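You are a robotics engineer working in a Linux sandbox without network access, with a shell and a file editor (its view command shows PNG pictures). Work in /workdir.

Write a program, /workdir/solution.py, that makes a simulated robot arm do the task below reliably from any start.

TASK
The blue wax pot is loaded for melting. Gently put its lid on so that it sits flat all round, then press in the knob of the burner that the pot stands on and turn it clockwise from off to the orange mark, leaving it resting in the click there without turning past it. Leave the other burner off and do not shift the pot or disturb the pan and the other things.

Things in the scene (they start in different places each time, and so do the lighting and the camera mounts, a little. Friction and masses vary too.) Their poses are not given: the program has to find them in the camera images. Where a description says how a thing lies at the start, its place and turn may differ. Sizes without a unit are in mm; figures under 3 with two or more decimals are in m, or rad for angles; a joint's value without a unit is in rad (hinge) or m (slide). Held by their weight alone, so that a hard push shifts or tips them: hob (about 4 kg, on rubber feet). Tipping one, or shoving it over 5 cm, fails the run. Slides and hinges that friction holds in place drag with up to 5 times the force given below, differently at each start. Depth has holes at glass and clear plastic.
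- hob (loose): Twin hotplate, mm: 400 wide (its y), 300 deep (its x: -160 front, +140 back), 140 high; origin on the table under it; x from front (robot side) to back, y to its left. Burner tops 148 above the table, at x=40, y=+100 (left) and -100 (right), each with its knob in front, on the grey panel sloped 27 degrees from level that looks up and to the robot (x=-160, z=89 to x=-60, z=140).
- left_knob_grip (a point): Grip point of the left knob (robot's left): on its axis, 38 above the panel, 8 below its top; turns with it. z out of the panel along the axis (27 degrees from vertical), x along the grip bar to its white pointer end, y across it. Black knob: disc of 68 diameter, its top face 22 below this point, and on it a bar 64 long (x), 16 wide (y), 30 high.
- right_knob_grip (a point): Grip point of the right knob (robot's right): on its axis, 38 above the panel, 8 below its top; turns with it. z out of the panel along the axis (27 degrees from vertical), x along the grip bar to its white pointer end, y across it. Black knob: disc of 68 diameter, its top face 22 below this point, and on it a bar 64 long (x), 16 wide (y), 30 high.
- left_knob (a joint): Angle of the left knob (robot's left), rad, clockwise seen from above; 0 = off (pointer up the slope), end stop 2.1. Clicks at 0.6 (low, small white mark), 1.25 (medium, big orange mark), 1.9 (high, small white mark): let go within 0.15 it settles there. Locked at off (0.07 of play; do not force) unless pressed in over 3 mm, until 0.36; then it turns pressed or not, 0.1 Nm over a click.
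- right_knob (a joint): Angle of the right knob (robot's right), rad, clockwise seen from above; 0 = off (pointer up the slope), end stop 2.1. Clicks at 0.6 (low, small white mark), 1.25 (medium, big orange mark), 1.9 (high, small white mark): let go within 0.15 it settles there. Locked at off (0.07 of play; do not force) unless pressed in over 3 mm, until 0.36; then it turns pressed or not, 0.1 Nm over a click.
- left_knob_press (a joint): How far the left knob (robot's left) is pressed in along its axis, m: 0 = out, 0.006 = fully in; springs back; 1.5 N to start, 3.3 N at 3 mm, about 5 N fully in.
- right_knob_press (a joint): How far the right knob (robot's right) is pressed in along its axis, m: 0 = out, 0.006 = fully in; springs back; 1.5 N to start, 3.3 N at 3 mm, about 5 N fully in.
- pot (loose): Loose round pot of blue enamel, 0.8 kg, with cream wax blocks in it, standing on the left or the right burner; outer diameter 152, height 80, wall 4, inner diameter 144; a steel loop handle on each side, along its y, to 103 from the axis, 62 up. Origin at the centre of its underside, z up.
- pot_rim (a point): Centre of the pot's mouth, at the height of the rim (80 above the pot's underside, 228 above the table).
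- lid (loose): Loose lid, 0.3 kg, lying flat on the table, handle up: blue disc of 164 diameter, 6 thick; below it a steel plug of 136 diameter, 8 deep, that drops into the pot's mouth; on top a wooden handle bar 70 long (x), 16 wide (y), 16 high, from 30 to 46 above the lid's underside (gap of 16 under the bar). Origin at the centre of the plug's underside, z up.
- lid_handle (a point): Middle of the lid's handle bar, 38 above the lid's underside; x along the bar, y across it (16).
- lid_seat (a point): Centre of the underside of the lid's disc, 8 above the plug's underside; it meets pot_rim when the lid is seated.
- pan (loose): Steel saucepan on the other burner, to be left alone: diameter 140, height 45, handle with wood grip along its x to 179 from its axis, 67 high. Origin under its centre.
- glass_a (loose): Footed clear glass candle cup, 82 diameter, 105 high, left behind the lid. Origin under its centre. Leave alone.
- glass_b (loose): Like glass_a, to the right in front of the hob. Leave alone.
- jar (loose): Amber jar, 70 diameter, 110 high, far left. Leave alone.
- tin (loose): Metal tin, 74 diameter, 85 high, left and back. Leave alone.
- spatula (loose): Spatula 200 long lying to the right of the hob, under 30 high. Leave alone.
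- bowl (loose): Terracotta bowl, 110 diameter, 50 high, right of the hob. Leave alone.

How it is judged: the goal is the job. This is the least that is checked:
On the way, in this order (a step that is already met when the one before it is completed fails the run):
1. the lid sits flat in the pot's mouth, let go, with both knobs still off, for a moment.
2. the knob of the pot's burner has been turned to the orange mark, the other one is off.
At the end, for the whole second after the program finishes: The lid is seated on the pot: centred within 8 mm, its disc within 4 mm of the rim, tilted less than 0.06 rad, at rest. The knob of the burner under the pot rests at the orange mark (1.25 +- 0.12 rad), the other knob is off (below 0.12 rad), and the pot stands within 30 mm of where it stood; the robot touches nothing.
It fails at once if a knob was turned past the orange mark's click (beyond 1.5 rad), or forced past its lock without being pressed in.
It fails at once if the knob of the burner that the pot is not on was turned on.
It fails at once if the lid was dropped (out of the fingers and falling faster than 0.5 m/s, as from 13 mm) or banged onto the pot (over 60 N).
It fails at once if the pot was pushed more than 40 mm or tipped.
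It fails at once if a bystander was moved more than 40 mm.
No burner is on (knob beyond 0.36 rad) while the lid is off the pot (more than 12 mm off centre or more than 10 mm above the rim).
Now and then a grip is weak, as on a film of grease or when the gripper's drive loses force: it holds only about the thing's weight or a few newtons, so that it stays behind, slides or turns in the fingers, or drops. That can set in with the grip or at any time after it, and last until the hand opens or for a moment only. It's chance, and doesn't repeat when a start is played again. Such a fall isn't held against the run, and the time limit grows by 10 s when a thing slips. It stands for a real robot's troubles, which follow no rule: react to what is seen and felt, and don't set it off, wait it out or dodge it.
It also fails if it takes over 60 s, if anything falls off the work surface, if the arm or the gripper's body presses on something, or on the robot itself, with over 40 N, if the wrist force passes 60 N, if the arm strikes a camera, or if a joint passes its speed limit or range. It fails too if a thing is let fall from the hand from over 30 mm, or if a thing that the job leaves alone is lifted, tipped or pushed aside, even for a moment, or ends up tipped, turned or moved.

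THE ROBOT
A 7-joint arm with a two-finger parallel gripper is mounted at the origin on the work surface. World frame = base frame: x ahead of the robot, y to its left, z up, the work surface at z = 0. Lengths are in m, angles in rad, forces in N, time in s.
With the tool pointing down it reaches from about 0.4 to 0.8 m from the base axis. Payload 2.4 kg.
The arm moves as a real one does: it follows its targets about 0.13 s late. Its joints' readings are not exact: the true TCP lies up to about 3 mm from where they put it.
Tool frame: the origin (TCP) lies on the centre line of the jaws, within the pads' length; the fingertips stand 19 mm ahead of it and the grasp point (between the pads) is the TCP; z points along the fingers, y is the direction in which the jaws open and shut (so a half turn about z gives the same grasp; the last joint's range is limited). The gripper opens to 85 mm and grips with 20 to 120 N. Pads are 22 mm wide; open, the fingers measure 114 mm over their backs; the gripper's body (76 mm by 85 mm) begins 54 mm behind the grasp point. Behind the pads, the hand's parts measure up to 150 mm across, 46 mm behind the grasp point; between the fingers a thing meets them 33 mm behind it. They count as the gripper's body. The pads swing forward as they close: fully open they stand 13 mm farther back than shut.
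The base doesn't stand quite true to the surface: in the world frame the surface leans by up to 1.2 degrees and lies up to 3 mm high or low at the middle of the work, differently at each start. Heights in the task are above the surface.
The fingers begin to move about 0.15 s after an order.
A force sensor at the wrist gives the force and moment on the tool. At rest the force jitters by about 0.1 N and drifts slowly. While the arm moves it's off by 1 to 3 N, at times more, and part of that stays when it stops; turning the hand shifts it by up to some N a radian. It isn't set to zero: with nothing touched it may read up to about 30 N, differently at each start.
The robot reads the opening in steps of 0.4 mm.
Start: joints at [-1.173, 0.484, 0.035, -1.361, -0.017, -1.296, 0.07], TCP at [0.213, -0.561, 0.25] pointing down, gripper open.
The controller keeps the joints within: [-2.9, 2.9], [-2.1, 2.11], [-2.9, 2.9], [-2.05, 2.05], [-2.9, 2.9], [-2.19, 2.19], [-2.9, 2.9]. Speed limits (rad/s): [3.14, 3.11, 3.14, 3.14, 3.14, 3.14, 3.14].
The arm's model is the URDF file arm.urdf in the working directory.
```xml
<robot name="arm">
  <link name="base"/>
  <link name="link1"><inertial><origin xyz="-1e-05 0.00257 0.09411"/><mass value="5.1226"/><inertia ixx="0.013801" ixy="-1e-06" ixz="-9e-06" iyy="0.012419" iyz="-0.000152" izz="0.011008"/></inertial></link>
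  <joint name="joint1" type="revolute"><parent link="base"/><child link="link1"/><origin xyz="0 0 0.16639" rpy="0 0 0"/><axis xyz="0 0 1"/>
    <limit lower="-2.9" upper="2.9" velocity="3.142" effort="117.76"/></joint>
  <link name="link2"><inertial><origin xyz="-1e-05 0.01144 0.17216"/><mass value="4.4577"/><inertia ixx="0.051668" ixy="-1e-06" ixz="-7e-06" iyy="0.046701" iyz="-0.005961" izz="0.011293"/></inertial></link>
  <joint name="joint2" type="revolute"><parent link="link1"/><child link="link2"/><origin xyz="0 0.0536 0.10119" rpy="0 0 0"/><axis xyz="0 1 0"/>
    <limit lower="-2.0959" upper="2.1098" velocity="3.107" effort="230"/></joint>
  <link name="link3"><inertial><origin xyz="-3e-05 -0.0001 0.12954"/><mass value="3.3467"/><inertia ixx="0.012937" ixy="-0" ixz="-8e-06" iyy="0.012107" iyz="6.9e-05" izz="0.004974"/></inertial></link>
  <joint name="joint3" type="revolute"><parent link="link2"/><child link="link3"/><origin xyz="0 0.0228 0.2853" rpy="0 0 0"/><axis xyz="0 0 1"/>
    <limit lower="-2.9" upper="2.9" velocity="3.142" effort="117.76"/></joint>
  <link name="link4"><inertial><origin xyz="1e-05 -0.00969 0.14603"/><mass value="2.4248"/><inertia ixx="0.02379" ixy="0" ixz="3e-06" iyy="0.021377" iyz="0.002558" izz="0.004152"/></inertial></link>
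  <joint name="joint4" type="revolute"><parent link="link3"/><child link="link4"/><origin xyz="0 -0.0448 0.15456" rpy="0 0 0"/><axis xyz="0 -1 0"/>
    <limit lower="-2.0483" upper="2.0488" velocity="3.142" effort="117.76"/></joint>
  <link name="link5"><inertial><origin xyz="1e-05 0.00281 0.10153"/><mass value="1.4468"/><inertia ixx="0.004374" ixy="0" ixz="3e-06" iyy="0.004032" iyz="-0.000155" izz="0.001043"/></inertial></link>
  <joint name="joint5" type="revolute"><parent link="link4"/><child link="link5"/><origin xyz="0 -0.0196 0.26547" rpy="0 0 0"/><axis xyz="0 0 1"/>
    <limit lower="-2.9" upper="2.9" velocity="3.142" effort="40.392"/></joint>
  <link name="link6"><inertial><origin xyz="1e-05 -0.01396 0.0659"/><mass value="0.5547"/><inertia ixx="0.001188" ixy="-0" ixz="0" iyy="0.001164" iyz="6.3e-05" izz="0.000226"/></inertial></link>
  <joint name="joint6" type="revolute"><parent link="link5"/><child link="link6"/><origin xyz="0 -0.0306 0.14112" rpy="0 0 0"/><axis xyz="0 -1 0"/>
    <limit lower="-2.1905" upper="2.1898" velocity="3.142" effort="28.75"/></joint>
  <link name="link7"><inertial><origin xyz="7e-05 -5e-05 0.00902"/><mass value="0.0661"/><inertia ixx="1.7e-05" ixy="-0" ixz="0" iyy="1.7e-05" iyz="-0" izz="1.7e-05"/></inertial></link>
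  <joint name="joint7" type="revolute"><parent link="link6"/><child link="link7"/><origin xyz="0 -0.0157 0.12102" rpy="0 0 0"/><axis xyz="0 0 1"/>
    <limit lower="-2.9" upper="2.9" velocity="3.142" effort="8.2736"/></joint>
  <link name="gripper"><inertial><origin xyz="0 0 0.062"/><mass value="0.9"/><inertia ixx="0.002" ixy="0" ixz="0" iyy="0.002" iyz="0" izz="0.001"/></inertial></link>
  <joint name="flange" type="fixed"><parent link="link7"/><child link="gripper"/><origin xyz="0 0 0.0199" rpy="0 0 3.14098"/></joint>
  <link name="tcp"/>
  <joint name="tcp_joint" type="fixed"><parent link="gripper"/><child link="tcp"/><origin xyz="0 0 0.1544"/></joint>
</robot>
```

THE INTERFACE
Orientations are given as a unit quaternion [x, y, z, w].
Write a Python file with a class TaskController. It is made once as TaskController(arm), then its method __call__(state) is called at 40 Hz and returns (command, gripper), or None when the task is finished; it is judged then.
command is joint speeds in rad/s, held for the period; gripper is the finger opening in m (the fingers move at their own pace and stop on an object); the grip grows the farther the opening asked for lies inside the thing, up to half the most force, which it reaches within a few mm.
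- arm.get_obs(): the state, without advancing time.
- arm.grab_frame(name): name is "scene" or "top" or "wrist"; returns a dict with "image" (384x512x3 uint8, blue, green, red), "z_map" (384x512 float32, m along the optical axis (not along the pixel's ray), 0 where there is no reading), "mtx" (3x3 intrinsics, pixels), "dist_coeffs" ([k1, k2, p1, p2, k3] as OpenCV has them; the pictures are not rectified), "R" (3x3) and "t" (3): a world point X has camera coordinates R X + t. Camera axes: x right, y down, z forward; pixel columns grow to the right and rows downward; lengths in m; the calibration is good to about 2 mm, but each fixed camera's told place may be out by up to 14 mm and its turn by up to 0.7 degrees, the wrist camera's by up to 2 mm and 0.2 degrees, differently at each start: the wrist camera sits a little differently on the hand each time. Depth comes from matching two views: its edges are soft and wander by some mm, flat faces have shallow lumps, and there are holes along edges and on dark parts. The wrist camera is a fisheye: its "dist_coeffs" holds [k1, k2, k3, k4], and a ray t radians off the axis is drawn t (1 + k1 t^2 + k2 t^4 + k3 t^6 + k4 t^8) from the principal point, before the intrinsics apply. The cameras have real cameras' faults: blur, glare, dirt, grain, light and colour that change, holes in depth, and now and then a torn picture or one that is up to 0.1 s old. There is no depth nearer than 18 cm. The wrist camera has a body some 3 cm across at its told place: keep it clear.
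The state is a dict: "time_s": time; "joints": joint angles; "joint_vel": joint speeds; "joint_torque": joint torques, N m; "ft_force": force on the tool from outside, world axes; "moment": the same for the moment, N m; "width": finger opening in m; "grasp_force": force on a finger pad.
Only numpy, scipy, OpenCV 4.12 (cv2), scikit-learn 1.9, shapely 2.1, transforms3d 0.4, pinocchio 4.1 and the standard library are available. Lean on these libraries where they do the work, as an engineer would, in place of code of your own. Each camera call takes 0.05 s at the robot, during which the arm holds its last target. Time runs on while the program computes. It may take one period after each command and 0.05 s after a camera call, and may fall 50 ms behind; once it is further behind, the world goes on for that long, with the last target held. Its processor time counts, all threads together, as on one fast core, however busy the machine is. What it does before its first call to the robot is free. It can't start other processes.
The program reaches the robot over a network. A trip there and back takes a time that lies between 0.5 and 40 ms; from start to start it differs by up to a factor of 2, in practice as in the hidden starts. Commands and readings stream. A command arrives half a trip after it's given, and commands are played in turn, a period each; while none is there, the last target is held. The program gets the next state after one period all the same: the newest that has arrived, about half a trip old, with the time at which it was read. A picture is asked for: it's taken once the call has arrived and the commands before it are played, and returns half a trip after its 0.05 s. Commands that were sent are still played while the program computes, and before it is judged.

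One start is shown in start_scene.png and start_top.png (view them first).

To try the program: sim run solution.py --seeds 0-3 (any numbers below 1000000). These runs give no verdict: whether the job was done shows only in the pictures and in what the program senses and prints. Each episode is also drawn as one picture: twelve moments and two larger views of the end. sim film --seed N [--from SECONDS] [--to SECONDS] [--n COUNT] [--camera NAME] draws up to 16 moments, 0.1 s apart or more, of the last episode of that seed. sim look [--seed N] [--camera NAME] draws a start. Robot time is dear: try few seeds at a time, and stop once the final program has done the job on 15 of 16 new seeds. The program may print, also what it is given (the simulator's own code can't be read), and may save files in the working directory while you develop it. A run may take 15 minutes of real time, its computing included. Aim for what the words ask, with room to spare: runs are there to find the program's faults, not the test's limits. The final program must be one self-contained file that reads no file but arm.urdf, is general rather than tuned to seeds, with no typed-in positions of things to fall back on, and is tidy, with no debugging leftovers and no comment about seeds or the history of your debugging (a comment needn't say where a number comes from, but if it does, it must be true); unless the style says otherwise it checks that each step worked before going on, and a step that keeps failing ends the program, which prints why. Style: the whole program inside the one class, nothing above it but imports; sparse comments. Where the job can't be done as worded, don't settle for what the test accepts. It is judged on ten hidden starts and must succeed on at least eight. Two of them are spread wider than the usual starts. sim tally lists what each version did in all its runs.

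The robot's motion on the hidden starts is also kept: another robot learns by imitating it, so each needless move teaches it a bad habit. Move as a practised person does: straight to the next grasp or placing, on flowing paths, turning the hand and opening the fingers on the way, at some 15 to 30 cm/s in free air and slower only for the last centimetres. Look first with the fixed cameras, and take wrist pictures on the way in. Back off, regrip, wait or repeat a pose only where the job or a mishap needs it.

View /workdir/start_scene.png

View /workdir/start_top.png

```bash
cd /workdir; ls -la; sim --help; sim run --help; sim look --help; sim film --help; nproc; python -V; python -c "import matplotlib"
```

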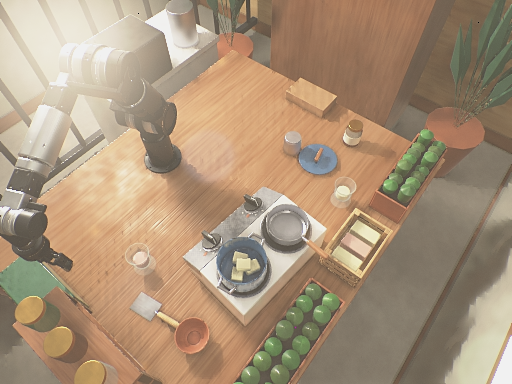

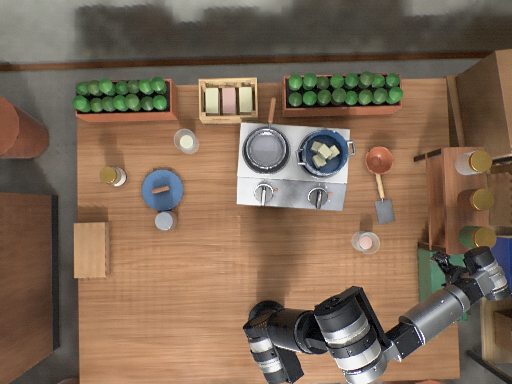

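```text
total 624
drwxr-xr-x  3 agent agent   4096 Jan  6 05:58 .
drwxr-xr-x 23 root  root    4096 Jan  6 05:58 ..
-rw-r--r--  1 agent agent   3470 Jan  1  1970 arm.urdf
drwxr-xr-x  2 agent agent   4096 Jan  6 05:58 pics
-rw-r--r--  1 agent agent 301373 Jan  1  1970 start_scene.png
-rw-r--r--  1 agent agent 316743 Jan  1  1970 start_top.png
usage: sim [-h] {run,look,film,tally} ...

positional arguments:
  {run,look,film,tally}

options:
  -h, --help            show this help message and exit
usage: sim run [-h] [--seeds SEEDS] [--film] program

positional arguments:
  program

options:
  -h, --help     show this help message and exit
  --seeds SEEDS
  --film
usage: sim look [-h] [--seed SEED] [--camera CAMERA]

options:
  -h, --help       show this help message and exit
  --seed SEED
  --camera CAMERA
usage: sim film [-h] [--seed SEED] [--from START] [--to STOP] [--n N]
                [--camera CAMERA]

options:
  -h, --help       show this help message and exit
  --seed SEED
  --from START
  --to STOP
  --n N
  --camera CAMERA
4
Python 3.13.15
Traceback (most recent call last):
  File "<string>", line 1, in <module>
    import matplotlib
ModuleNotFoundError: No module named 'matplotlib'
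```

```bash
cd /workdir; cat arm.urdf | head -5; for s in 0 1 2; do sim look --seed $s --camera top; done; sim look --seed 0 --camera wrist; sim look --seed 0; ls pics; sim tally
```

```text
<robot name="arm">
  <link name="base"/>
  <link name="link1"><inertial><origin xyz="-1e-05 0.00257 0.09411"/><mass value="5.1226"/><inertia ixx="0.013801" ixy="-1e-06" ixz="-9e-06" iyy="0.012419" iyz="-0.000152" izz="0.011008"/></inertial></link>
  <joint name="joint1" type="revolute"><parent link="base"/><child link="link1"/><origin xyz="0 0 0.16639" rpy="0 0 0"/><axis xyz="0 0 1"/>
    <limit lower="-2.9" upper="2.9" velocity="3.142" effort="117.76"/></joint>
picture: /workdir/pics/look_1.png
picture: /workdir/pics/look_2.png
picture: /workdir/pics/look_3.png
picture: /workdir/pics/look_4.png
picture: /workdir/pics/look_5.png
look_1.png
look_2.png
look_3.png
look_4.png
look_5.png
no runs yet
```

View /workdir/pics/look_1.png

View /workdir/pics/look_2.png

View /workdir/pics/look_3.png

View /workdir/pics/look_4.png

View /workdir/pics/look_5.png

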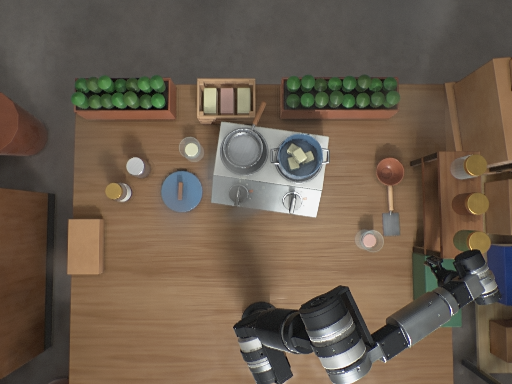

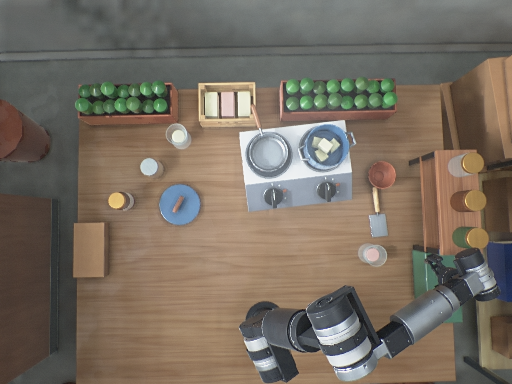

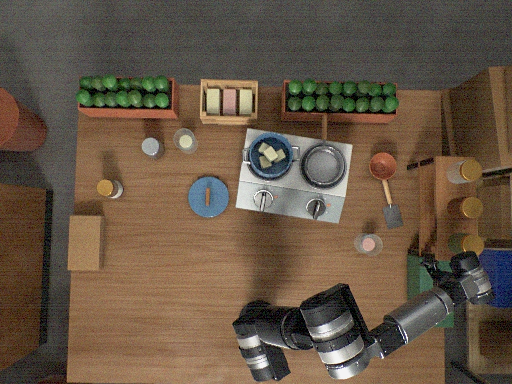

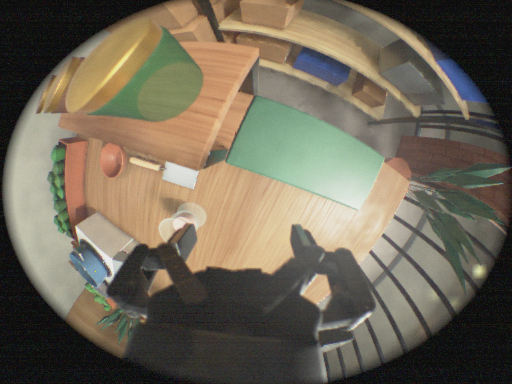

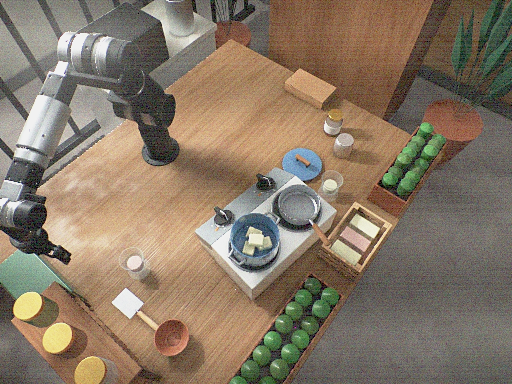

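```bash
cd /workdir; mkdir -p data dev; cat > dev/cap.py <<'E'
import numpy as np, pickle, time, os
class TaskController:
    def __init__(s, arm):
        s.arm=arm
    def __call__(s, st):
        d={'st':st}
        for k,n in enumerate(['top','scene','wrist','top','scene']):
            d[n+str(k)]=s.arm.grab_frame(n)
            print(n, s.arm.get_obs()['time_s'])
        i=len([f for f in os.listdir('/workdir/data') if f.startswith('cap')])
        pickle.dump(d,open(f'/workdir/data/cap{time.time():.3f}.pkl','wb'))
        print(st)
        for k in ['top0','scene1','wrist2']:
            print(k,{a:b for a,b in d[k].items() if a not in('image','z_map')})
        return None
E
time sim run dev/cap.py --seeds 0-1; ls data
```

```text
seed 0: ran (1.67 s, 0.06 s of it while the program computed)
  peaks (forces smoothed over 0.04 s; joint_speed as a share of its limit): {'wrist_N': 0.02, 'joint_speed': 0.0}
  printed:
    top 0.0583
    scene 0.125
    wrist 0.1833
    top 0.2417
    scene 0.3083
    {'time_s': 0.0, 'joints': array([-1.17328867,  0.48551476,  0.03537187, -1.36105236, -0.01700948,
           -1.29651073,  0.07010293]), 'joint_vel': array([-0.00158497, -0.00067972, -0.00140789,  0.00031773,  0.00077104,
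            0.00237331,  0.00022542]), 'joint_torque': array([-2.28424753e-01, -3.48526606e+01, -1.54055583e+00,  1.66801930e+01,
           -6.28902744e-01,  2.14307786e-02,  3.56488379e-02]), 'ft_force': array([ 2.83369174,  5.28456563, -8.84132644]), 'moment': array([ 0.168704  , -0.01373876,  0.04333369]), 'grasp_force': 0.0, 'width': 0.08546999999999999}
    top0 {'mtx': array([[370.96533333,   0.        , 257.036     ],
           [  0.        , 371.09866667, 191.57466667],
           [  0.        ,   0.        ,   1.        ]]), 'dist_coeffs': array([ 8.700e-03, -5.664e-02, -3.500e-04,  8.000e-05,  3.764e-02]), 'R': array([[-0.01304738, -0.99986409, -0.01007834],
           [-0.99818579,  0.01361664, -0.05864917],
           [ 0.05877843,  0.00929484, -0.99822778]]), 't': array([0.02230222, 0.51584371, 1.45755243])}
    scene1 {'mtx': array([[369.456,   0.   , 255.5  ],
           [  0.   , 369.456, 191.5  ],
           [  0.   ,   0.   ,   1.   ]]), 'dist_coeffs': array([-0.,  0.,  0.,  0.,  0.]), 'R': array([[ 0.78501848,  0.6194298 ,  0.00725972],
           [ 0.52847046, -0.663537  , -0.52956362],
           [-0.3232104 ,  0.41955378, -0.84823916]]), 't': array([-0.4028025 , -0.15467082,  1.58729174])}
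    wrist2 {'mtx': array([[173.67466667,   0.        , 257.36133333],
           [  0.        , 154.57066667, 194.42266667],
           [  0.        ,   0.        ,   1.        ]]), 'dist_coeffs': array([-0.01477, -0.03108,  0.00975, -0.00104]), 'R': array([[-9.34341991e-01, -3.56377603e-01, -2.18371970e-04],
           [-3.38476421e-01,  8.87217019e-01,  3.13495891e-01],
           [-1.11529171e-01,  2.92986288e-01, -9.49589532e-01]]), 't': array([-0.01425793,  0.52867801,  0.56694438])}
seed 1: ran (1.59 s)
  peaks (forces smoothed over 0.04 s; joint_speed as a share of its limit): {'wrist_N': 0.02, 'joint_speed': 0.0}
  printed:
    top 0.0583
    scene 0.1167
    wrist 0.175
    top 0.2333
    scene 0.2917
    {'time_s': 0.0, 'joints': array([-1.17333543,  0.48452121,  0.0353563 , -1.36105728, -0.01701483,
           -1.29650133,  0.07009925]), 'joint_vel': array([-0.00155692, -0.00027897,  0.00176139,  0.00179509,  0.00107666,
            0.00079203,  0.00072542]), 'joint_torque': array([ 4.97780295e-01, -3.90931249e+01, -1.22862596e+00,  1.66992328e+01,
           -5.52733577e-01,  2.82934368e-02,  3.50369071e-02]), 'ft_force': array([ 0.74226083, -5.15328461, -2.28296795]), 'moment': array([ 0.01621965, -0.01140177,  0.00837913]), 'grasp_force': 0.0, 'width': 0.08546999999999999}
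    top0 {'mtx': array([[370.96533333,   0.        , 257.036     ],
           [  0.        , 371.09866667, 191.57466667],
           [  0.        ,   0.        ,   1.        ]]), 'dist_coeffs': array([ 8.700e-03, -5.664e-02, -3.500e-04,  8.000e-05,  3.764e-02]), 'R': array([[-0.02000623, -0.99977865, -0.00651211],
           [-0.99845992,  0.0203161 , -0.05162411],
           [ 0.05174498,  0.00546927, -0.99864535]]), 't': array([0.05178386, 0.50247283, 1.47460116])}
    scene1 {'mtx': array([[369.456,   0.   , 255.5  ],
           [  0.   , 369.456, 191.5  ],
           [  0.   ,   0.   ,   1.   ]]), 'dist_coeffs': array([-0.,  0.,  0.,  0.,  0.]), 'R': array([[ 0.79348261,  0.60857126, -0.00513467],
           [ 0.50546818, -0.66370413, -0.55136082],
           [-0.33895025,  0.43489981, -0.83425109]]), 't': array([-0.41915573, -0.14886414,  1.5611829 ])}
    wrist2 {'mtx': array([[173.67466667,   0.        , 257.36133333],
           [  0.        , 154.57066667, 194.42266667],
           [  0.        ,   0.        ,   1.        ]]), 'dist_coeffs': array([-0.01477, -0.03108,  0.00975, -0.00104]), 'R': array([[-9.34362794e-01, -3.56323043e-01, -2.39996646e-04],
           [-3.38543086e-01,  8.87529058e-01,  3.12539197e-01],
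           [-1.11151914e-01,  2.92106247e-01, -9.49904833e-01]]), 't': array([-0.01425368,  0.52893392,  0.56702764])}
2 run
cap1799215153.058.pkl
cap1799215153.085.pkl

real	0m6.581s
user	0m0.029s
sys	0m0.008s
```

```bash
cd /workdir; sed -i '/print/d;/for k in \[/d' dev/cap.py; sim run dev/cap.py --seeds 2-11 | grep -v peaks; cat > dev/v1.py <<'E'
import numpy as np,pickle,glob,cv2,pinocchio as pin
np.set_printoptions(precision=4,suppress=True)
fs=sorted(glob.glob('data/cap*'))
m=pin.buildModelFromUrdf('arm.urdf');dd=m.createData()
rows=[]
for f in fs:
    d=pickle.load(open(f,'rb'))
    pin.framesForwardKinematics(m,dd,d['st']['joints']);T=dd.oMf[m.getFrameId('tcp')].homogeneous
    w=d['wrist2'];C=np.eye(4);C[:3,:3]=w['R'].T;C[:3,3]=-w['R'].T@w['t']
    if f in fs[:2]: print(T);print(np.linalg.inv(T)@C)
    print(-d['top0']['R'].T@d['top0']['t'],-d['scene1']['R'].T@d['scene1']['t'])
def cloud(fr):
    u,v=np.meshgrid(np.arange(512.),np.arange(384.))
    n=cv2.undistortPoints(np.stack([u,v],-1).reshape(-1,1,2),fr['mtx'],fr['dist_coeffs']).reshape(384,512,2)
    P=np.dstack([n,np.ones((384,512))])*fr['z_map'][...,None]
    return (P-fr['t'])@fr['R']
for f in fs[:3]:
    d=pickle.load(open(f,'rb'));r=[]
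    for k,sl in (('top0',np.s_[90:270,100:400]),('scene1',np.s_[140:320,100:400])):
        fr=d[k];P=cloud(fr)
        h=cv2.applyColorMap(np.clip((P[...,2]+.02)/.27*255,0,255).astype('u1'),cv2.COLORMAP_TURBO);h[fr['z_map']==0]=0
        r+=[fr['image'][sl],h[sl]]
    rows.append(np.hstack(r))
cv2.imwrite('pics/a.png',cv2.resize(np.vstack(rows),None,fx=1.6,fy=1.6,interpolation=cv2.INTER_NEAREST))
cv2.imwrite('pics/b.png',cv2.resize(np.vstack([np.hstack([pickle.load(open(f,'rb'))['top0']['image'][90:270,90:410] for f in fs[i:i+3]]) for i in range(0,12,3)]),None,fx=1.8,fy=1.8))
E
python dev/v1.py
```

View /workdir/pics/a.png

View /workdir/pics/b.png

```text
seed 2: ran (1.61 s)
seed 3: ran (1.61 s)
seed 4: ran (1.61 s)
seed 5: ran (1.62 s)
seed 6: ran (1.62 s)
seed 7: ran (1.62 s)
seed 8: ran (1.62 s)
seed 9: ran (1.6 s)
seed 10: ran (1.59 s)
seed 11: ran (1.61 s)
10 run
[[ 0.356  -0.9345 -0.0004  0.2135]
 [-0.9345 -0.356   0.0011 -0.5606]
 [-0.0012 -0.0001 -1.      0.2496]
 [ 0.      0.      0.      1.    ]]
[[ 0.0005 -0.95   -0.3124  0.0797]
 [ 1.      0.0005 -0.      0.014 ]
 [ 0.0002 -0.3124  0.95   -0.1231]
 [ 0.      0.      0.      1.    ]]
[0.4295 0.0017 1.4854] [ 0.911  -0.5191  1.2674]
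[[ 0.3559 -0.9345 -0.      0.2135]
 [-0.9345 -0.3559  0.0002 -0.5607]
 [-0.0002 -0.0001 -1.      0.2502]
 [ 0.      0.      0.      1.    ]]
[[ 0.0005 -0.95   -0.3124  0.0797]
 [ 1.      0.0005 -0.      0.014 ]
 [ 0.0002 -0.3124  0.95   -0.1231]
 [ 0.      0.      0.      1.    ]]
[0.4264 0.0335 1.4989] [ 0.937  -0.5227  1.2182]
[0.4147 0.024  1.5111] [ 0.9229 -0.5096  1.2423]
[0.4022 0.02   1.5072] [ 0.9042 -0.5132  1.2535]
[0.4163 0.0155 1.4868] [ 0.9211 -0.5335  1.243 ]
[0.4219 0.0229 1.5015] [ 0.9406 -0.4789  1.2567]
[0.4607 0.0119 1.4987] [ 0.932  -0.5084  1.2568]
[ 0.3825 -0.0059  1.4838] [ 0.8911 -0.5354  1.223 ]
[0.448  0.0364 1.5003] [ 0.9569 -0.4989  1.2236]
[0.4415 0.0438 1.5063] [ 0.9298 -0.4847  1.237 ]
[0.4637 0.0033 1.5115] [ 0.9306 -0.5022  1.2446]
[0.3966 0.0308 1.508 ] [ 0.8941 -0.4782  1.2536]
```

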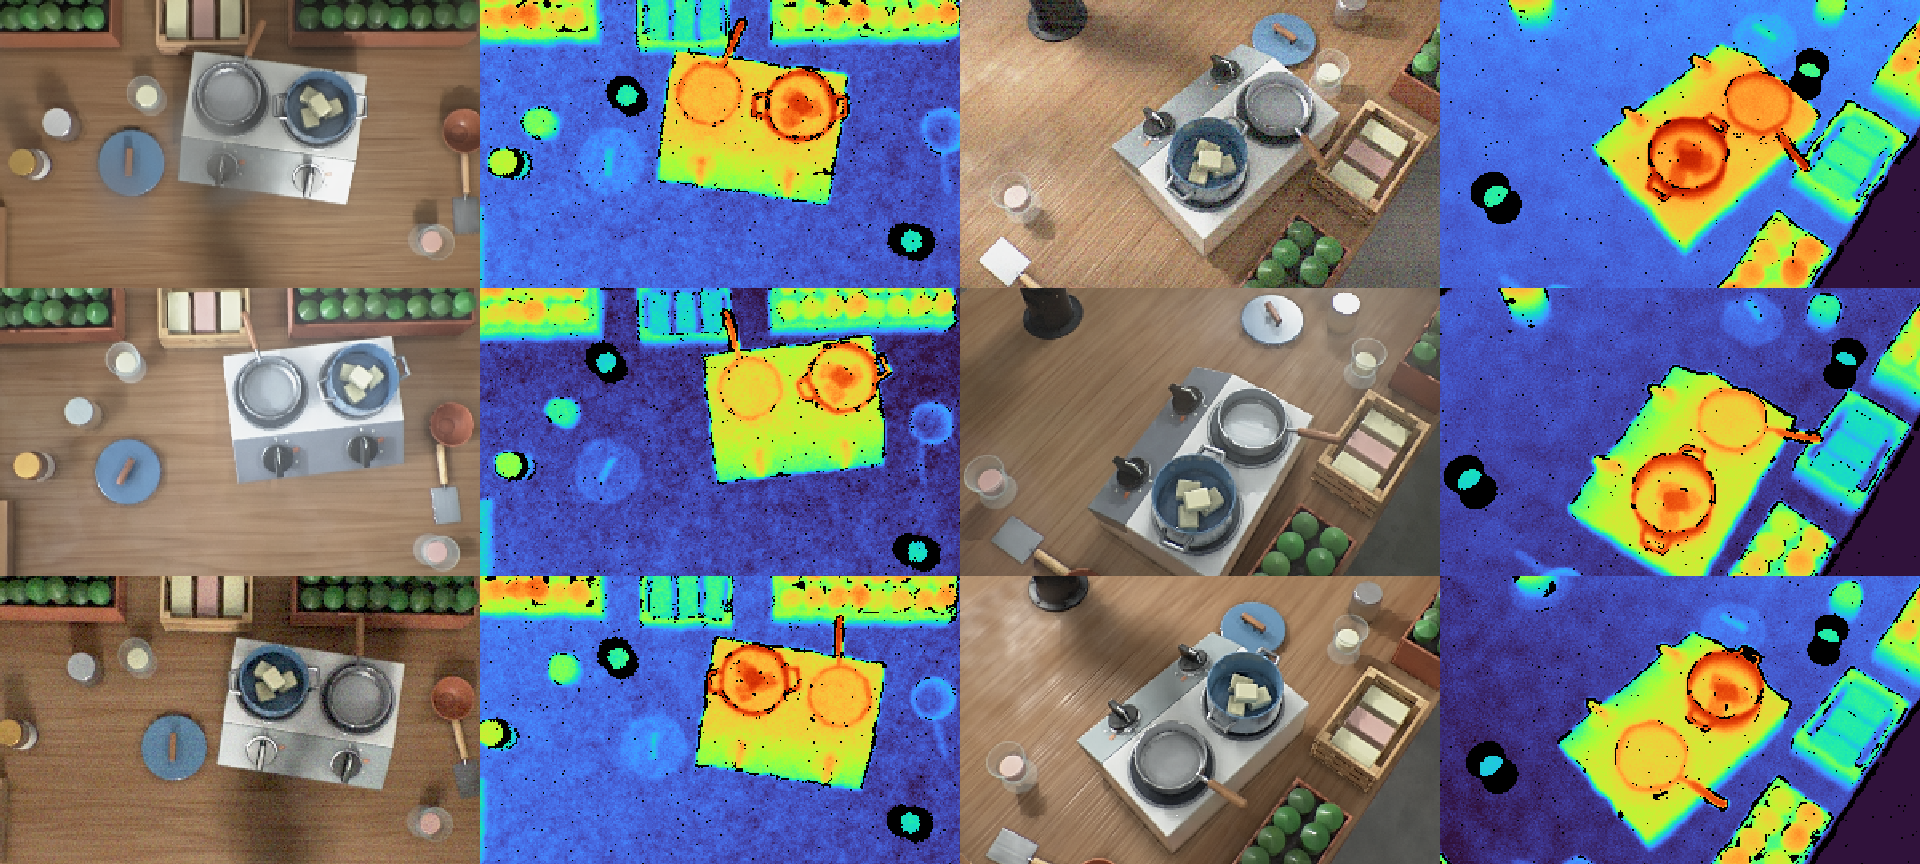

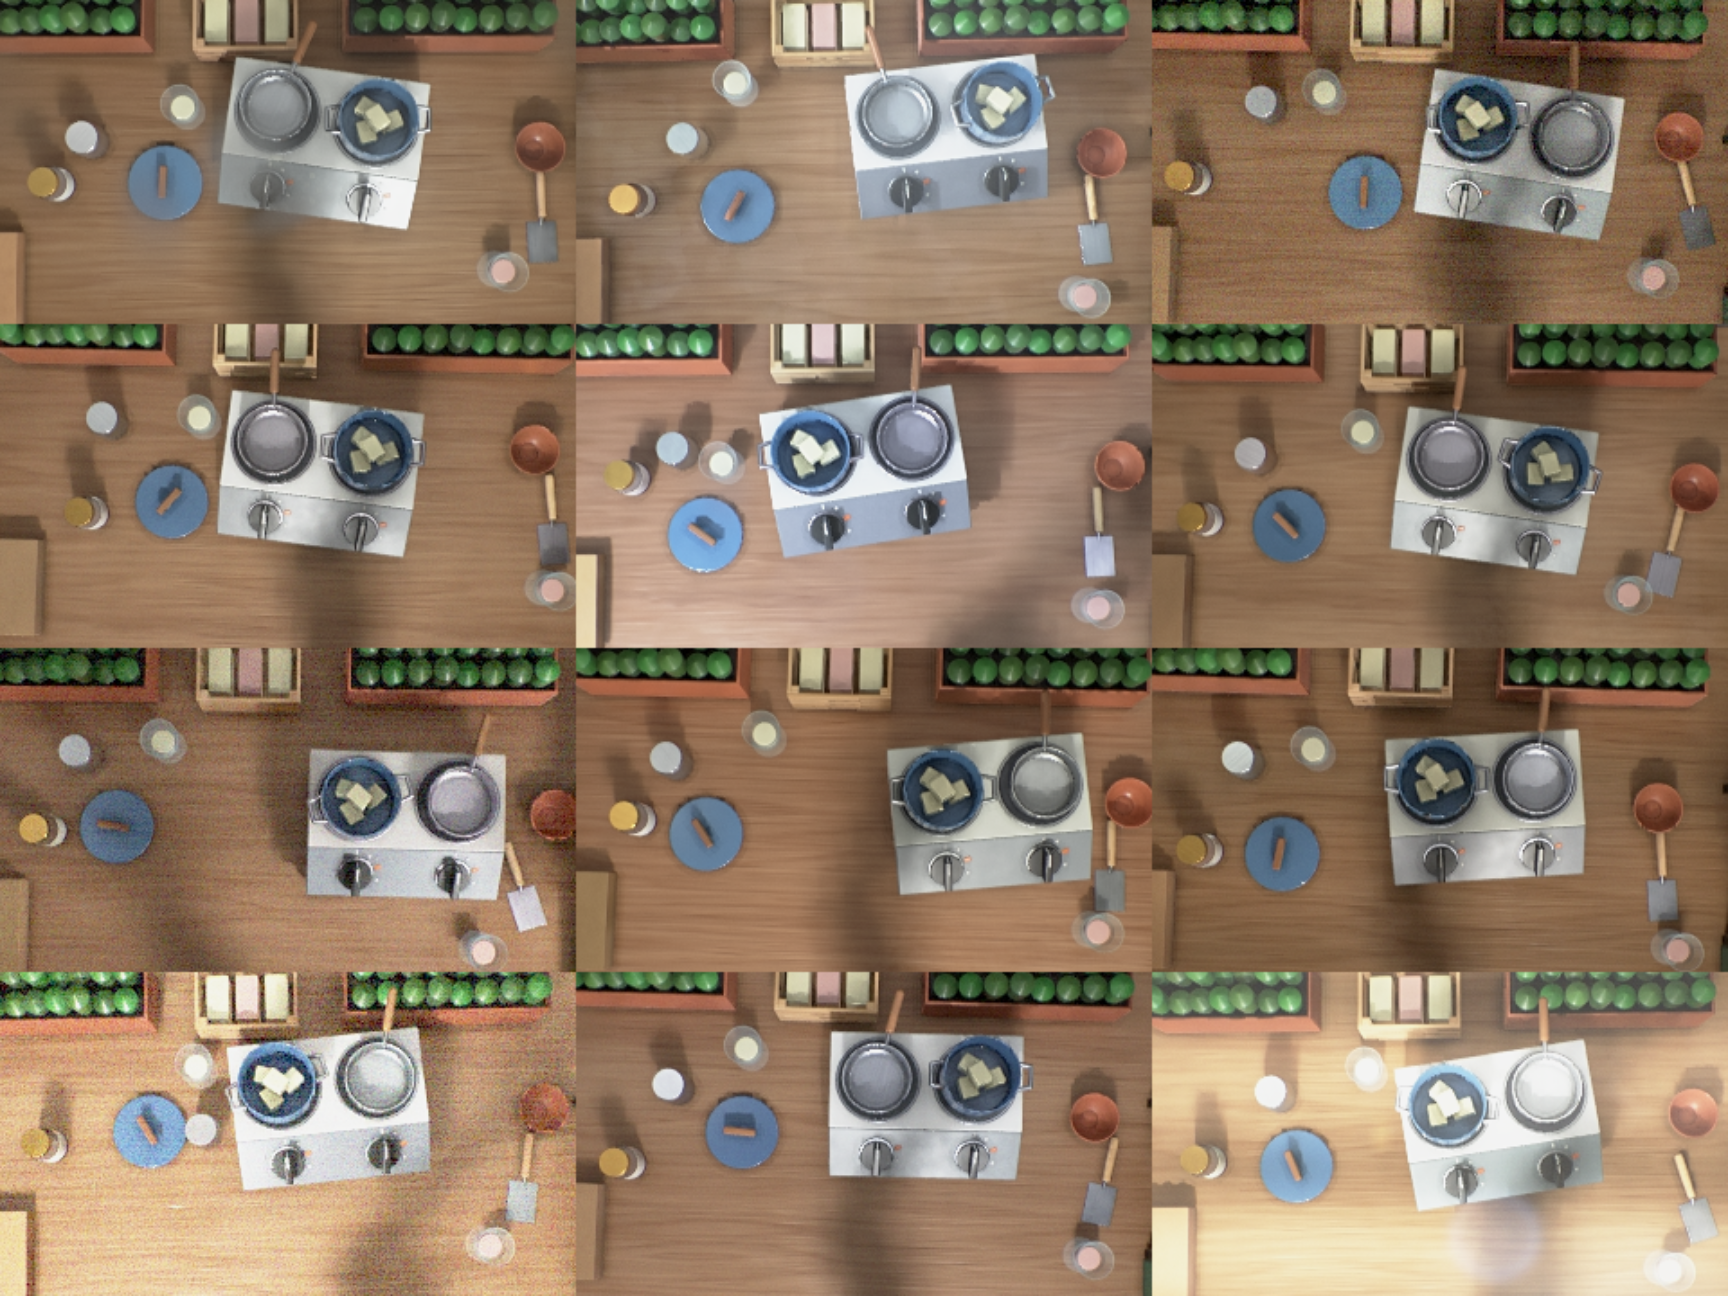

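```bash
cd /workdir; cat > dev/base.py <<'E'
import collections

import cv2
import numpy as np
import pinocchio as pin
from scipy.optimize import least_squares
from scipy.spatial.transform import Rotation


class Base:
    DT = 0.025
    CELL = 0.005
    CORNER = np.array([0.1, -0.65])
    GRID = (170, 260)
    SLOPE = np.arctan2(0.051, 0.1)

    def __init__(self, arm):
        cv2.setNumThreads(1)
        self.arm = arm
        self.model = pin.buildModelFromUrdf("arm.urdf")
        self.data = self.model.createData()
        self.tcp = self.model.getFrameId("tcp")
        self.rays = {}

    def shoot(self, name):
        f = self.arm.grab_frame(name)
        return self.prep(f, name)

    def prep(self, f, name):
        f["name"] = name
        if name not in self.rays:
            uv = np.stack(np.meshgrid(np.arange(512.0), np.arange(384.0)), -1).reshape(-1, 1, 2)
            lens = cv2.fisheye if name == "wrist" else cv2
            xy = lens.undistortPoints(uv, f["mtx"], f["dist_coeffs"]).reshape(384, 512, 2)
            self.rays[name] = np.dstack([np.clip(xy, -20, 20), np.ones((384, 512))]).astype(np.float32)
        f["xyz"] = (self.rays[name] * f["z_map"][..., None] - f["t"].astype(np.float32)) @ f["R"].astype(np.float32)
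        return f

    @staticmethod
    def fit_plane(pts, bands):
        A = np.c_[pts[:, :2], np.ones(len(pts))]
        c = np.array([0, 0, np.median(pts[:, 2])])
        for band in bands:
            keep = np.abs(A @ c - pts[:, 2]) < band
            c = np.linalg.lstsq(A[keep], pts[keep, 2], rcond=None)[0]
        return c

    def height_map(self, f):
        pts, colour = f["xyz"][f["z_map"] > 0], f["image"][f["z_map"] > 0]
        ij = np.round((pts[:, :2] - self.CORNER) / self.CELL).astype(int)
        keep = np.all((ij >= 0) & (ij < self.GRID), 1) & (pts[:, 2] > -0.06)
        pts, ij, colour = pts[keep], ij[keep], colour[keep]
        c = self.fit_plane(pts[pts[:, 2] < 0.05][::7], (0.02, 0.01, 0.005, 0.005))
        pts[:, 2] -= pts[:, :2] @ c[:2] + c[2]
        order = np.argsort(pts[:, 2])
        h = np.full(self.GRID, -1, np.float32)
        h[ij[order, 0], ij[order, 1]] = pts[order, 2]
        return np.where(h < -0.5, cv2.medianBlur(h, 3), h), pts, colour

    def find_hob(self, h):
        masks = [np.abs(h - z) < 0.009 for z in (0.098, 0.115, 0.132, 0.141)] + [h < 0.06]
        masks = [cv2.resize(cv2.copyMakeBorder(m.astype(np.float32), 20, 20, 20, 20, cv2.BORDER_CONSTANT), None, fx=0.5, fy=0.5, interpolation=cv2.INTER_AREA) for m in masks]
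        gx, gy = np.mgrid[-28:29, -28:29] * 0.01
        best = (0,)
        for yaw in np.arange(-0.8, 0.81, 0.08):
            x, y = gx * np.cos(yaw) + gy * np.sin(yaw), gy * np.cos(yaw) - gx * np.sin(yaw)
            out = np.maximum(np.abs(x + 0.01) - 0.15, np.abs(y) - 0.2)
            parts = [(out < 0) & (np.abs(x - c) < 0.0167) for c in (-0.1433, -0.11, -0.0767)]
            parts += [(out < 0) & (x > -0.06) & (np.hypot(x - 0.04, np.abs(y) - 0.1) > 0.095), (out > 0) & (out < 0.025) & (x < 0.06)]
            score = sum(w * cv2.matchTemplate(m, (p / p.sum()).astype(np.float32), cv2.TM_CCORR) for m, p, w in zip(masks, parts, (0.15, 0.15, 0.15, 0.25, 0.3)))
            i, j = np.unravel_index(score.argmax(), score.shape)
            best = max(best, (score[i, j], *(self.CORNER + 0.01 * np.array([i + 18.25, j + 18.25])), yaw))
        return best
E
cat > dev/t1.py <<'E'
import sys;sys.path.insert(0,'dev')
from base import *
import pickle,glob,time
np.set_printoptions(precision=4,suppress=True)
b=Base(None);ims=[]
for fn in sorted(glob.glob('data/cap*')):
    d=pickle.load(open(fn,'rb'));b.rays={}
    t=time.time();f=b.prep(d['top0'],'top');t1=time.time();h,pts,col=b.height_map(f);t2=time.time();r=b.find_hob(h);print(np.array(r),t1-t,t2-t1,time.time()-t2)
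    im=cv2.applyColorMap(np.clip((h+.02)/.27*255,0,255).astype('u1'),cv2.COLORMAP_TURBO);im=cv2.resize(im,None,fx=2,fy=2)
    R=Rotation.from_euler('z',r[3]).as_matrix()[:2,:2]
    c=np.array([[-.16,-.2],[-.16,.2],[.14,.2],[.14,-.2]])@R.T+r[1:3]
    cv2.polylines(im,[((c-b.CORNER)/b.CELL*2+.5)[:,::-1].round().astype(int)],1,(255,255,255))
    ims.append(im[::-1,::-1])
cv2.imwrite('pics/a.png',np.vstack([np.hstack(ims[i:i+3]) for i in range(0,12,3)]))
E
python dev/t1.py
```

View /workdir/pics/a.png

```text
[ 0.7393  0.6025 -0.0275 -0.16  ] 0.07200312614440918 0.05901813507080078 0.0489199161529541
[ 0.7399  0.6025 -0.1075  0.08  ] 0.03483295440673828 0.039106130599975586 0.043855905532836914
[ 0.7572  0.5825 -0.1175 -0.16  ] 0.0427095890045166 0.038172006607055664 0.04505276679992676
[ 0.7467  0.5625  0.0025 -0.08  ] 0.03540205955505371 0.04110860824584961 0.04210829734802246
[0.7432 0.5725 0.0425 0.16  ] 0.03147435188293457 0.038205862045288086 0.047948360443115234
[ 0.7311  0.5525 -0.0475 -0.16  ] 0.022179365158081055 0.024875879287719727 0.03044915199279785
[ 0.7809  0.5325 -0.2075 -0.    ] 0.023882150650024414 0.026229143142700195 0.029745817184448242
[ 0.7502  0.5525 -0.1975  0.08  ] 0.022948741912841797 0.026111841201782227 0.03025984764099121
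[ 0.7565  0.5625 -0.0675  0.08  ] 0.022835493087768555 0.03609323501586914 0.03941154479980469
[ 0.7385  0.6225 -0.0375  0.08  ] 0.028555870056152344 0.03876066207885742 0.04012727737426758
[ 0.7563  0.5925 -0.0875 -0.    ] 0.028812885284423828 0.039669036865234375 0.04014444351196289
[ 0.7202  0.5625 -0.0575  0.16  ] 0.023129940032958984 0.024237632751464844 0.029474496841430664
```

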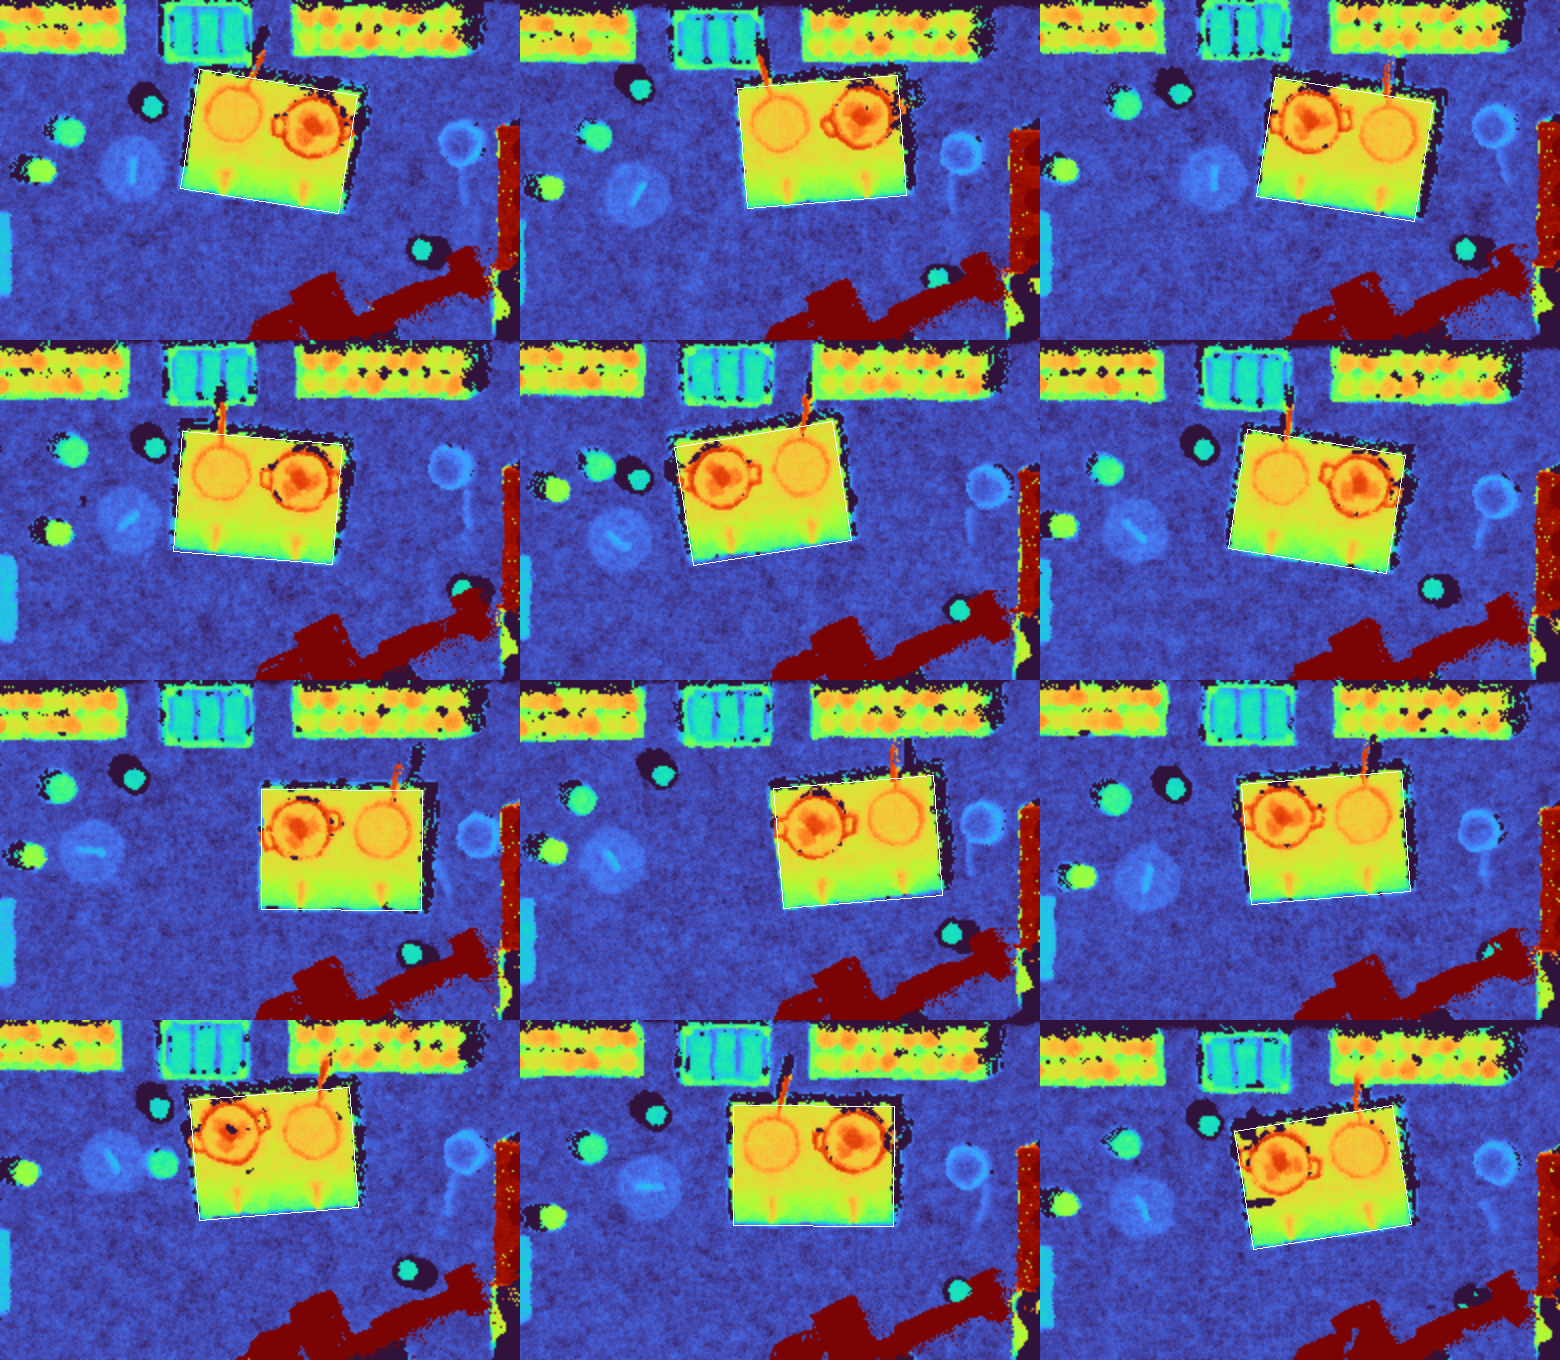

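```bash
cd /workdir; cat > dev/reach.py <<'E'
import numpy as np,pinocchio as pin
from scipy.optimize import minimize
from scipy.spatial.transform import Rotation as Ro
np.set_printoptions(precision=2,suppress=True,linewidth=200)
m=pin.buildModelFromUrdf('arm.urdf');d=m.createData();F=m.getFrameId('tcp')
def fk(q): pin.framesForwardKinematics(m,d,q);return d.oMf[F]
S=np.arctan2(.051,.1)
def tgt(hx,ky,yaw,th,al):
    K=Ro.from_euler('z',yaw)*Ro.from_euler('y',-S)
    p=np.array([hx,ky,0])+Ro.from_euler('z',yaw).apply([-.11,0,.1145])+K.apply([0,0,.038])
    return p,(K*Ro.from_euler('z',-th)*Ro.from_euler('y',al)*Ro.from_euler('x',np.pi)).as_matrix()
def best(p,R,q0):
    def c(q):
        T=fk(q);return np.r_[T.translation-p,pin.log3(R.T@T.rotation)]
    r=minimize(lambda q:-q[3],q0,constraints={'type':'eq','fun':c},bounds=[(-2.85,2.85),(-2.05,2.05),(-2.85,2.85),(-3,0),(-2.85,2.85),(-2.15,2.15),(-2.85,2.85)],method='SLSQP')
    return r.x if r.success else r.x*np.nan
if __name__=='__main__':
  for hx in (.53,.56,.59,.62):
    for ky in (0,-.2):
        for al in (0,.25):
          for th in (0,1.25):
            p,R=tgt(hx,ky,0,th,al)
            print(hx,ky,al,th,*[best(p,R,np.array([-s*.6,.5,s*1.,-2,-s*.5,-.8,0])) for s in (1,-1)])
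E
python dev/reach.py
```

```text
0.53 0 0 0 [ 1.11  0.98 -1.53 -2.15  1.53 -0.99 -1.14] [ 1.11  0.98 -1.53 -2.15  1.53 -0.99 -1.14]
0.53 0 0 1.25 [-2.2  -1.91  0.87 -2.44  1.81 -2.15  0.11] [ 1.11  0.98 -1.53 -2.15  1.53 -0.99  0.11]
0.53 0 0.25 0 [ 0.97  1.19 -1.61 -1.97  1.39 -1.34 -1.02] [ 0.97  1.19 -1.61 -1.97  1.39 -1.34 -1.02]
0.53 0 0.25 1.25 [ 0.82  0.99 -1.5  -2.07  1.54 -1.34 -0.08] [ 0.82  0.99 -1.5  -2.07  1.54 -1.34 -0.08]
0.53 -0.2 0 0 [ 0.35  1.03 -1.47 -1.99  1.59 -1.3  -1.68] [ 0.35  1.03 -1.47 -1.99  1.59 -1.3  -1.68]
0.53 -0.2 0 1.25 [ 0.35  1.03 -1.47 -1.99  1.59 -1.3  -0.43] [ 0.35  1.03 -1.47 -1.99  1.59 -1.3  -0.43]
0.53 -0.2 0.25 0 [ 0.35  1.21 -1.57 -1.83  1.44 -1.46 -1.48] [ 0.35  1.21 -1.57 -1.83  1.44 -1.46 -1.48]
0.53 -0.2 0.25 1.25 [ 0.14  1.16 -1.49 -1.83  1.56 -1.67 -0.46] [ 0.14  1.16 -1.49 -1.83  1.56 -1.67 -0.46]
0.56 0 0 0 [ 1.05  1.02 -1.51 -2.08  1.55 -1.02 -1.13] [ 1.05  1.02 -1.51 -2.08  1.55 -1.02 -1.12]
0.56 0 0 1.25 [-2.22 -1.94  0.88 -2.37  1.89 -2.15  0.19] [ 1.05  1.02 -1.51 -2.08  1.55 -1.02  0.13]
0.56 0 0.25 0 [ 0.92  1.22 -1.6  -1.89  1.41 -1.36 -0.99] [ 0.92  1.22 -1.6  -1.89  1.41 -1.36 -0.99]
0.56 0 0.25 1.25 [ 0.79  1.04 -1.49 -2.    1.56 -1.37 -0.04] [ 0.79  1.04 -1.49 -2.    1.56 -1.37 -0.04]
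0.56 -0.2 0 0 [ 0.36  1.06 -1.46 -1.93  1.61 -1.3  -1.62] [ 0.36  1.06 -1.47 -1.93  1.61 -1.3  -1.62]
0.56 -0.2 0 1.25 [ 0.36  1.06 -1.47 -1.93  1.61 -1.3  -0.37] [ 0.36  1.06 -1.46 -1.93  1.61 -1.3  -0.37]
0.56 -0.2 0.25 0 [ 0.35  1.23 -1.56 -1.76  1.46 -1.46 -1.42] [ 0.35  1.23 -1.56 -1.76  1.46 -1.46 -1.42]
0.56 -0.2 0.25 1.25 [ 0.16  1.18 -1.48 -1.78  1.58 -1.66 -0.39] [ 0.16  1.18 -1.48 -1.78  1.58 -1.66 -0.39]
0.59 0 0 0 [ 1.    1.06 -1.5  -2.01  1.56 -1.05 -1.1 ] [ 1.    1.06 -1.5  -2.01  1.56 -1.05 -1.1 ]
0.59 0 0 1.25 [-2.25 -1.96  0.87 -2.3   1.97 -2.15  0.27] [ 1.    1.06 -1.5  -2.01  1.56 -1.05  0.15]
0.59 0 0.25 0 [ 0.88  1.24 -1.59 -1.82  1.43 -1.37 -0.96] [ 0.88  1.24 -1.59 -1.82  1.43 -1.37 -0.96]
0.59 0 0.25 1.25 [ 0.76  1.07 -1.48 -1.93  1.59 -1.39 -0.  ] [ 0.76  1.07 -1.48 -1.93  1.59 -1.39 -0.  ]
0.59 -0.2 0 0 [ 0.36  1.1  -1.46 -1.87  1.62 -1.3  -1.55] [ 0.36  1.1  -1.46 -1.87  1.62 -1.3  -1.55]
0.59 -0.2 0 1.25 [ 0.36  1.1  -1.46 -1.87  1.62 -1.3  -0.3 ] [ 0.36  1.1  -1.46 -1.87  1.62 -1.3  -0.3 ]
0.59 -0.2 0.25 0 [ 0.34  1.25 -1.56 -1.69  1.47 -1.47 -1.35] [ 0.34  1.25 -1.56 -1.69  1.47 -1.47 -1.35]
0.59 -0.2 0.25 1.25 [ 0.17  1.19 -1.47 -1.71  1.6  -1.65 -0.32] [ 0.17  1.19 -1.47 -1.71  1.6  -1.65 -0.32]
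0.62 0 0 0 [ 0.95  1.11 -1.49 -1.94  1.58 -1.08 -1.07] [ 0.95  1.11 -1.49 -1.94  1.58 -1.08 -1.07]
0.62 0 0 1.25 [ 0.95  1.11 -1.49 -1.94  1.58 -1.08  0.18] [ 0.95  1.11 -1.49 -1.94  1.58 -1.08  0.18]
0.62 0 0.25 0 [ 0.83  1.26 -1.58 -1.74  1.44 -1.39 -0.92] [ 0.83  1.26 -1.58 -1.74  1.44 -1.39 -0.92]
0.62 0 0.25 1.25 [ 0.72  1.11 -1.47 -1.85  1.61 -1.4   0.04] [ 0.72  1.11 -1.47 -1.85  1.61 -1.4   0.04]
0.62 -0.2 0 0 [ 0.36  1.13 -1.45 -1.8   1.64 -1.3  -1.49] [ 0.36  1.13 -1.45 -1.8   1.64 -1.3  -1.49]
0.62 -0.2 0 1.25 [ 0.36  1.13 -1.45 -1.8   1.64 -1.3  -0.24] [ 0.36  1.13 -1.45 -1.8   1.64 -1.3  -0.24]
0.62 -0.2 0.25 0 [ 0.33  1.27 -1.55 -1.62  1.48 -1.47 -1.29] [ 0.33  1.27 -1.55 -1.62  1.48 -1.47 -1.29]
0.62 -0.2 0.25 1.25 [ 0.17  1.21 -1.46 -1.65  1.63 -1.64 -0.25] [ 0.17  1.21 -1.46 -1.65  1.62 -1.64 -0.25]
```

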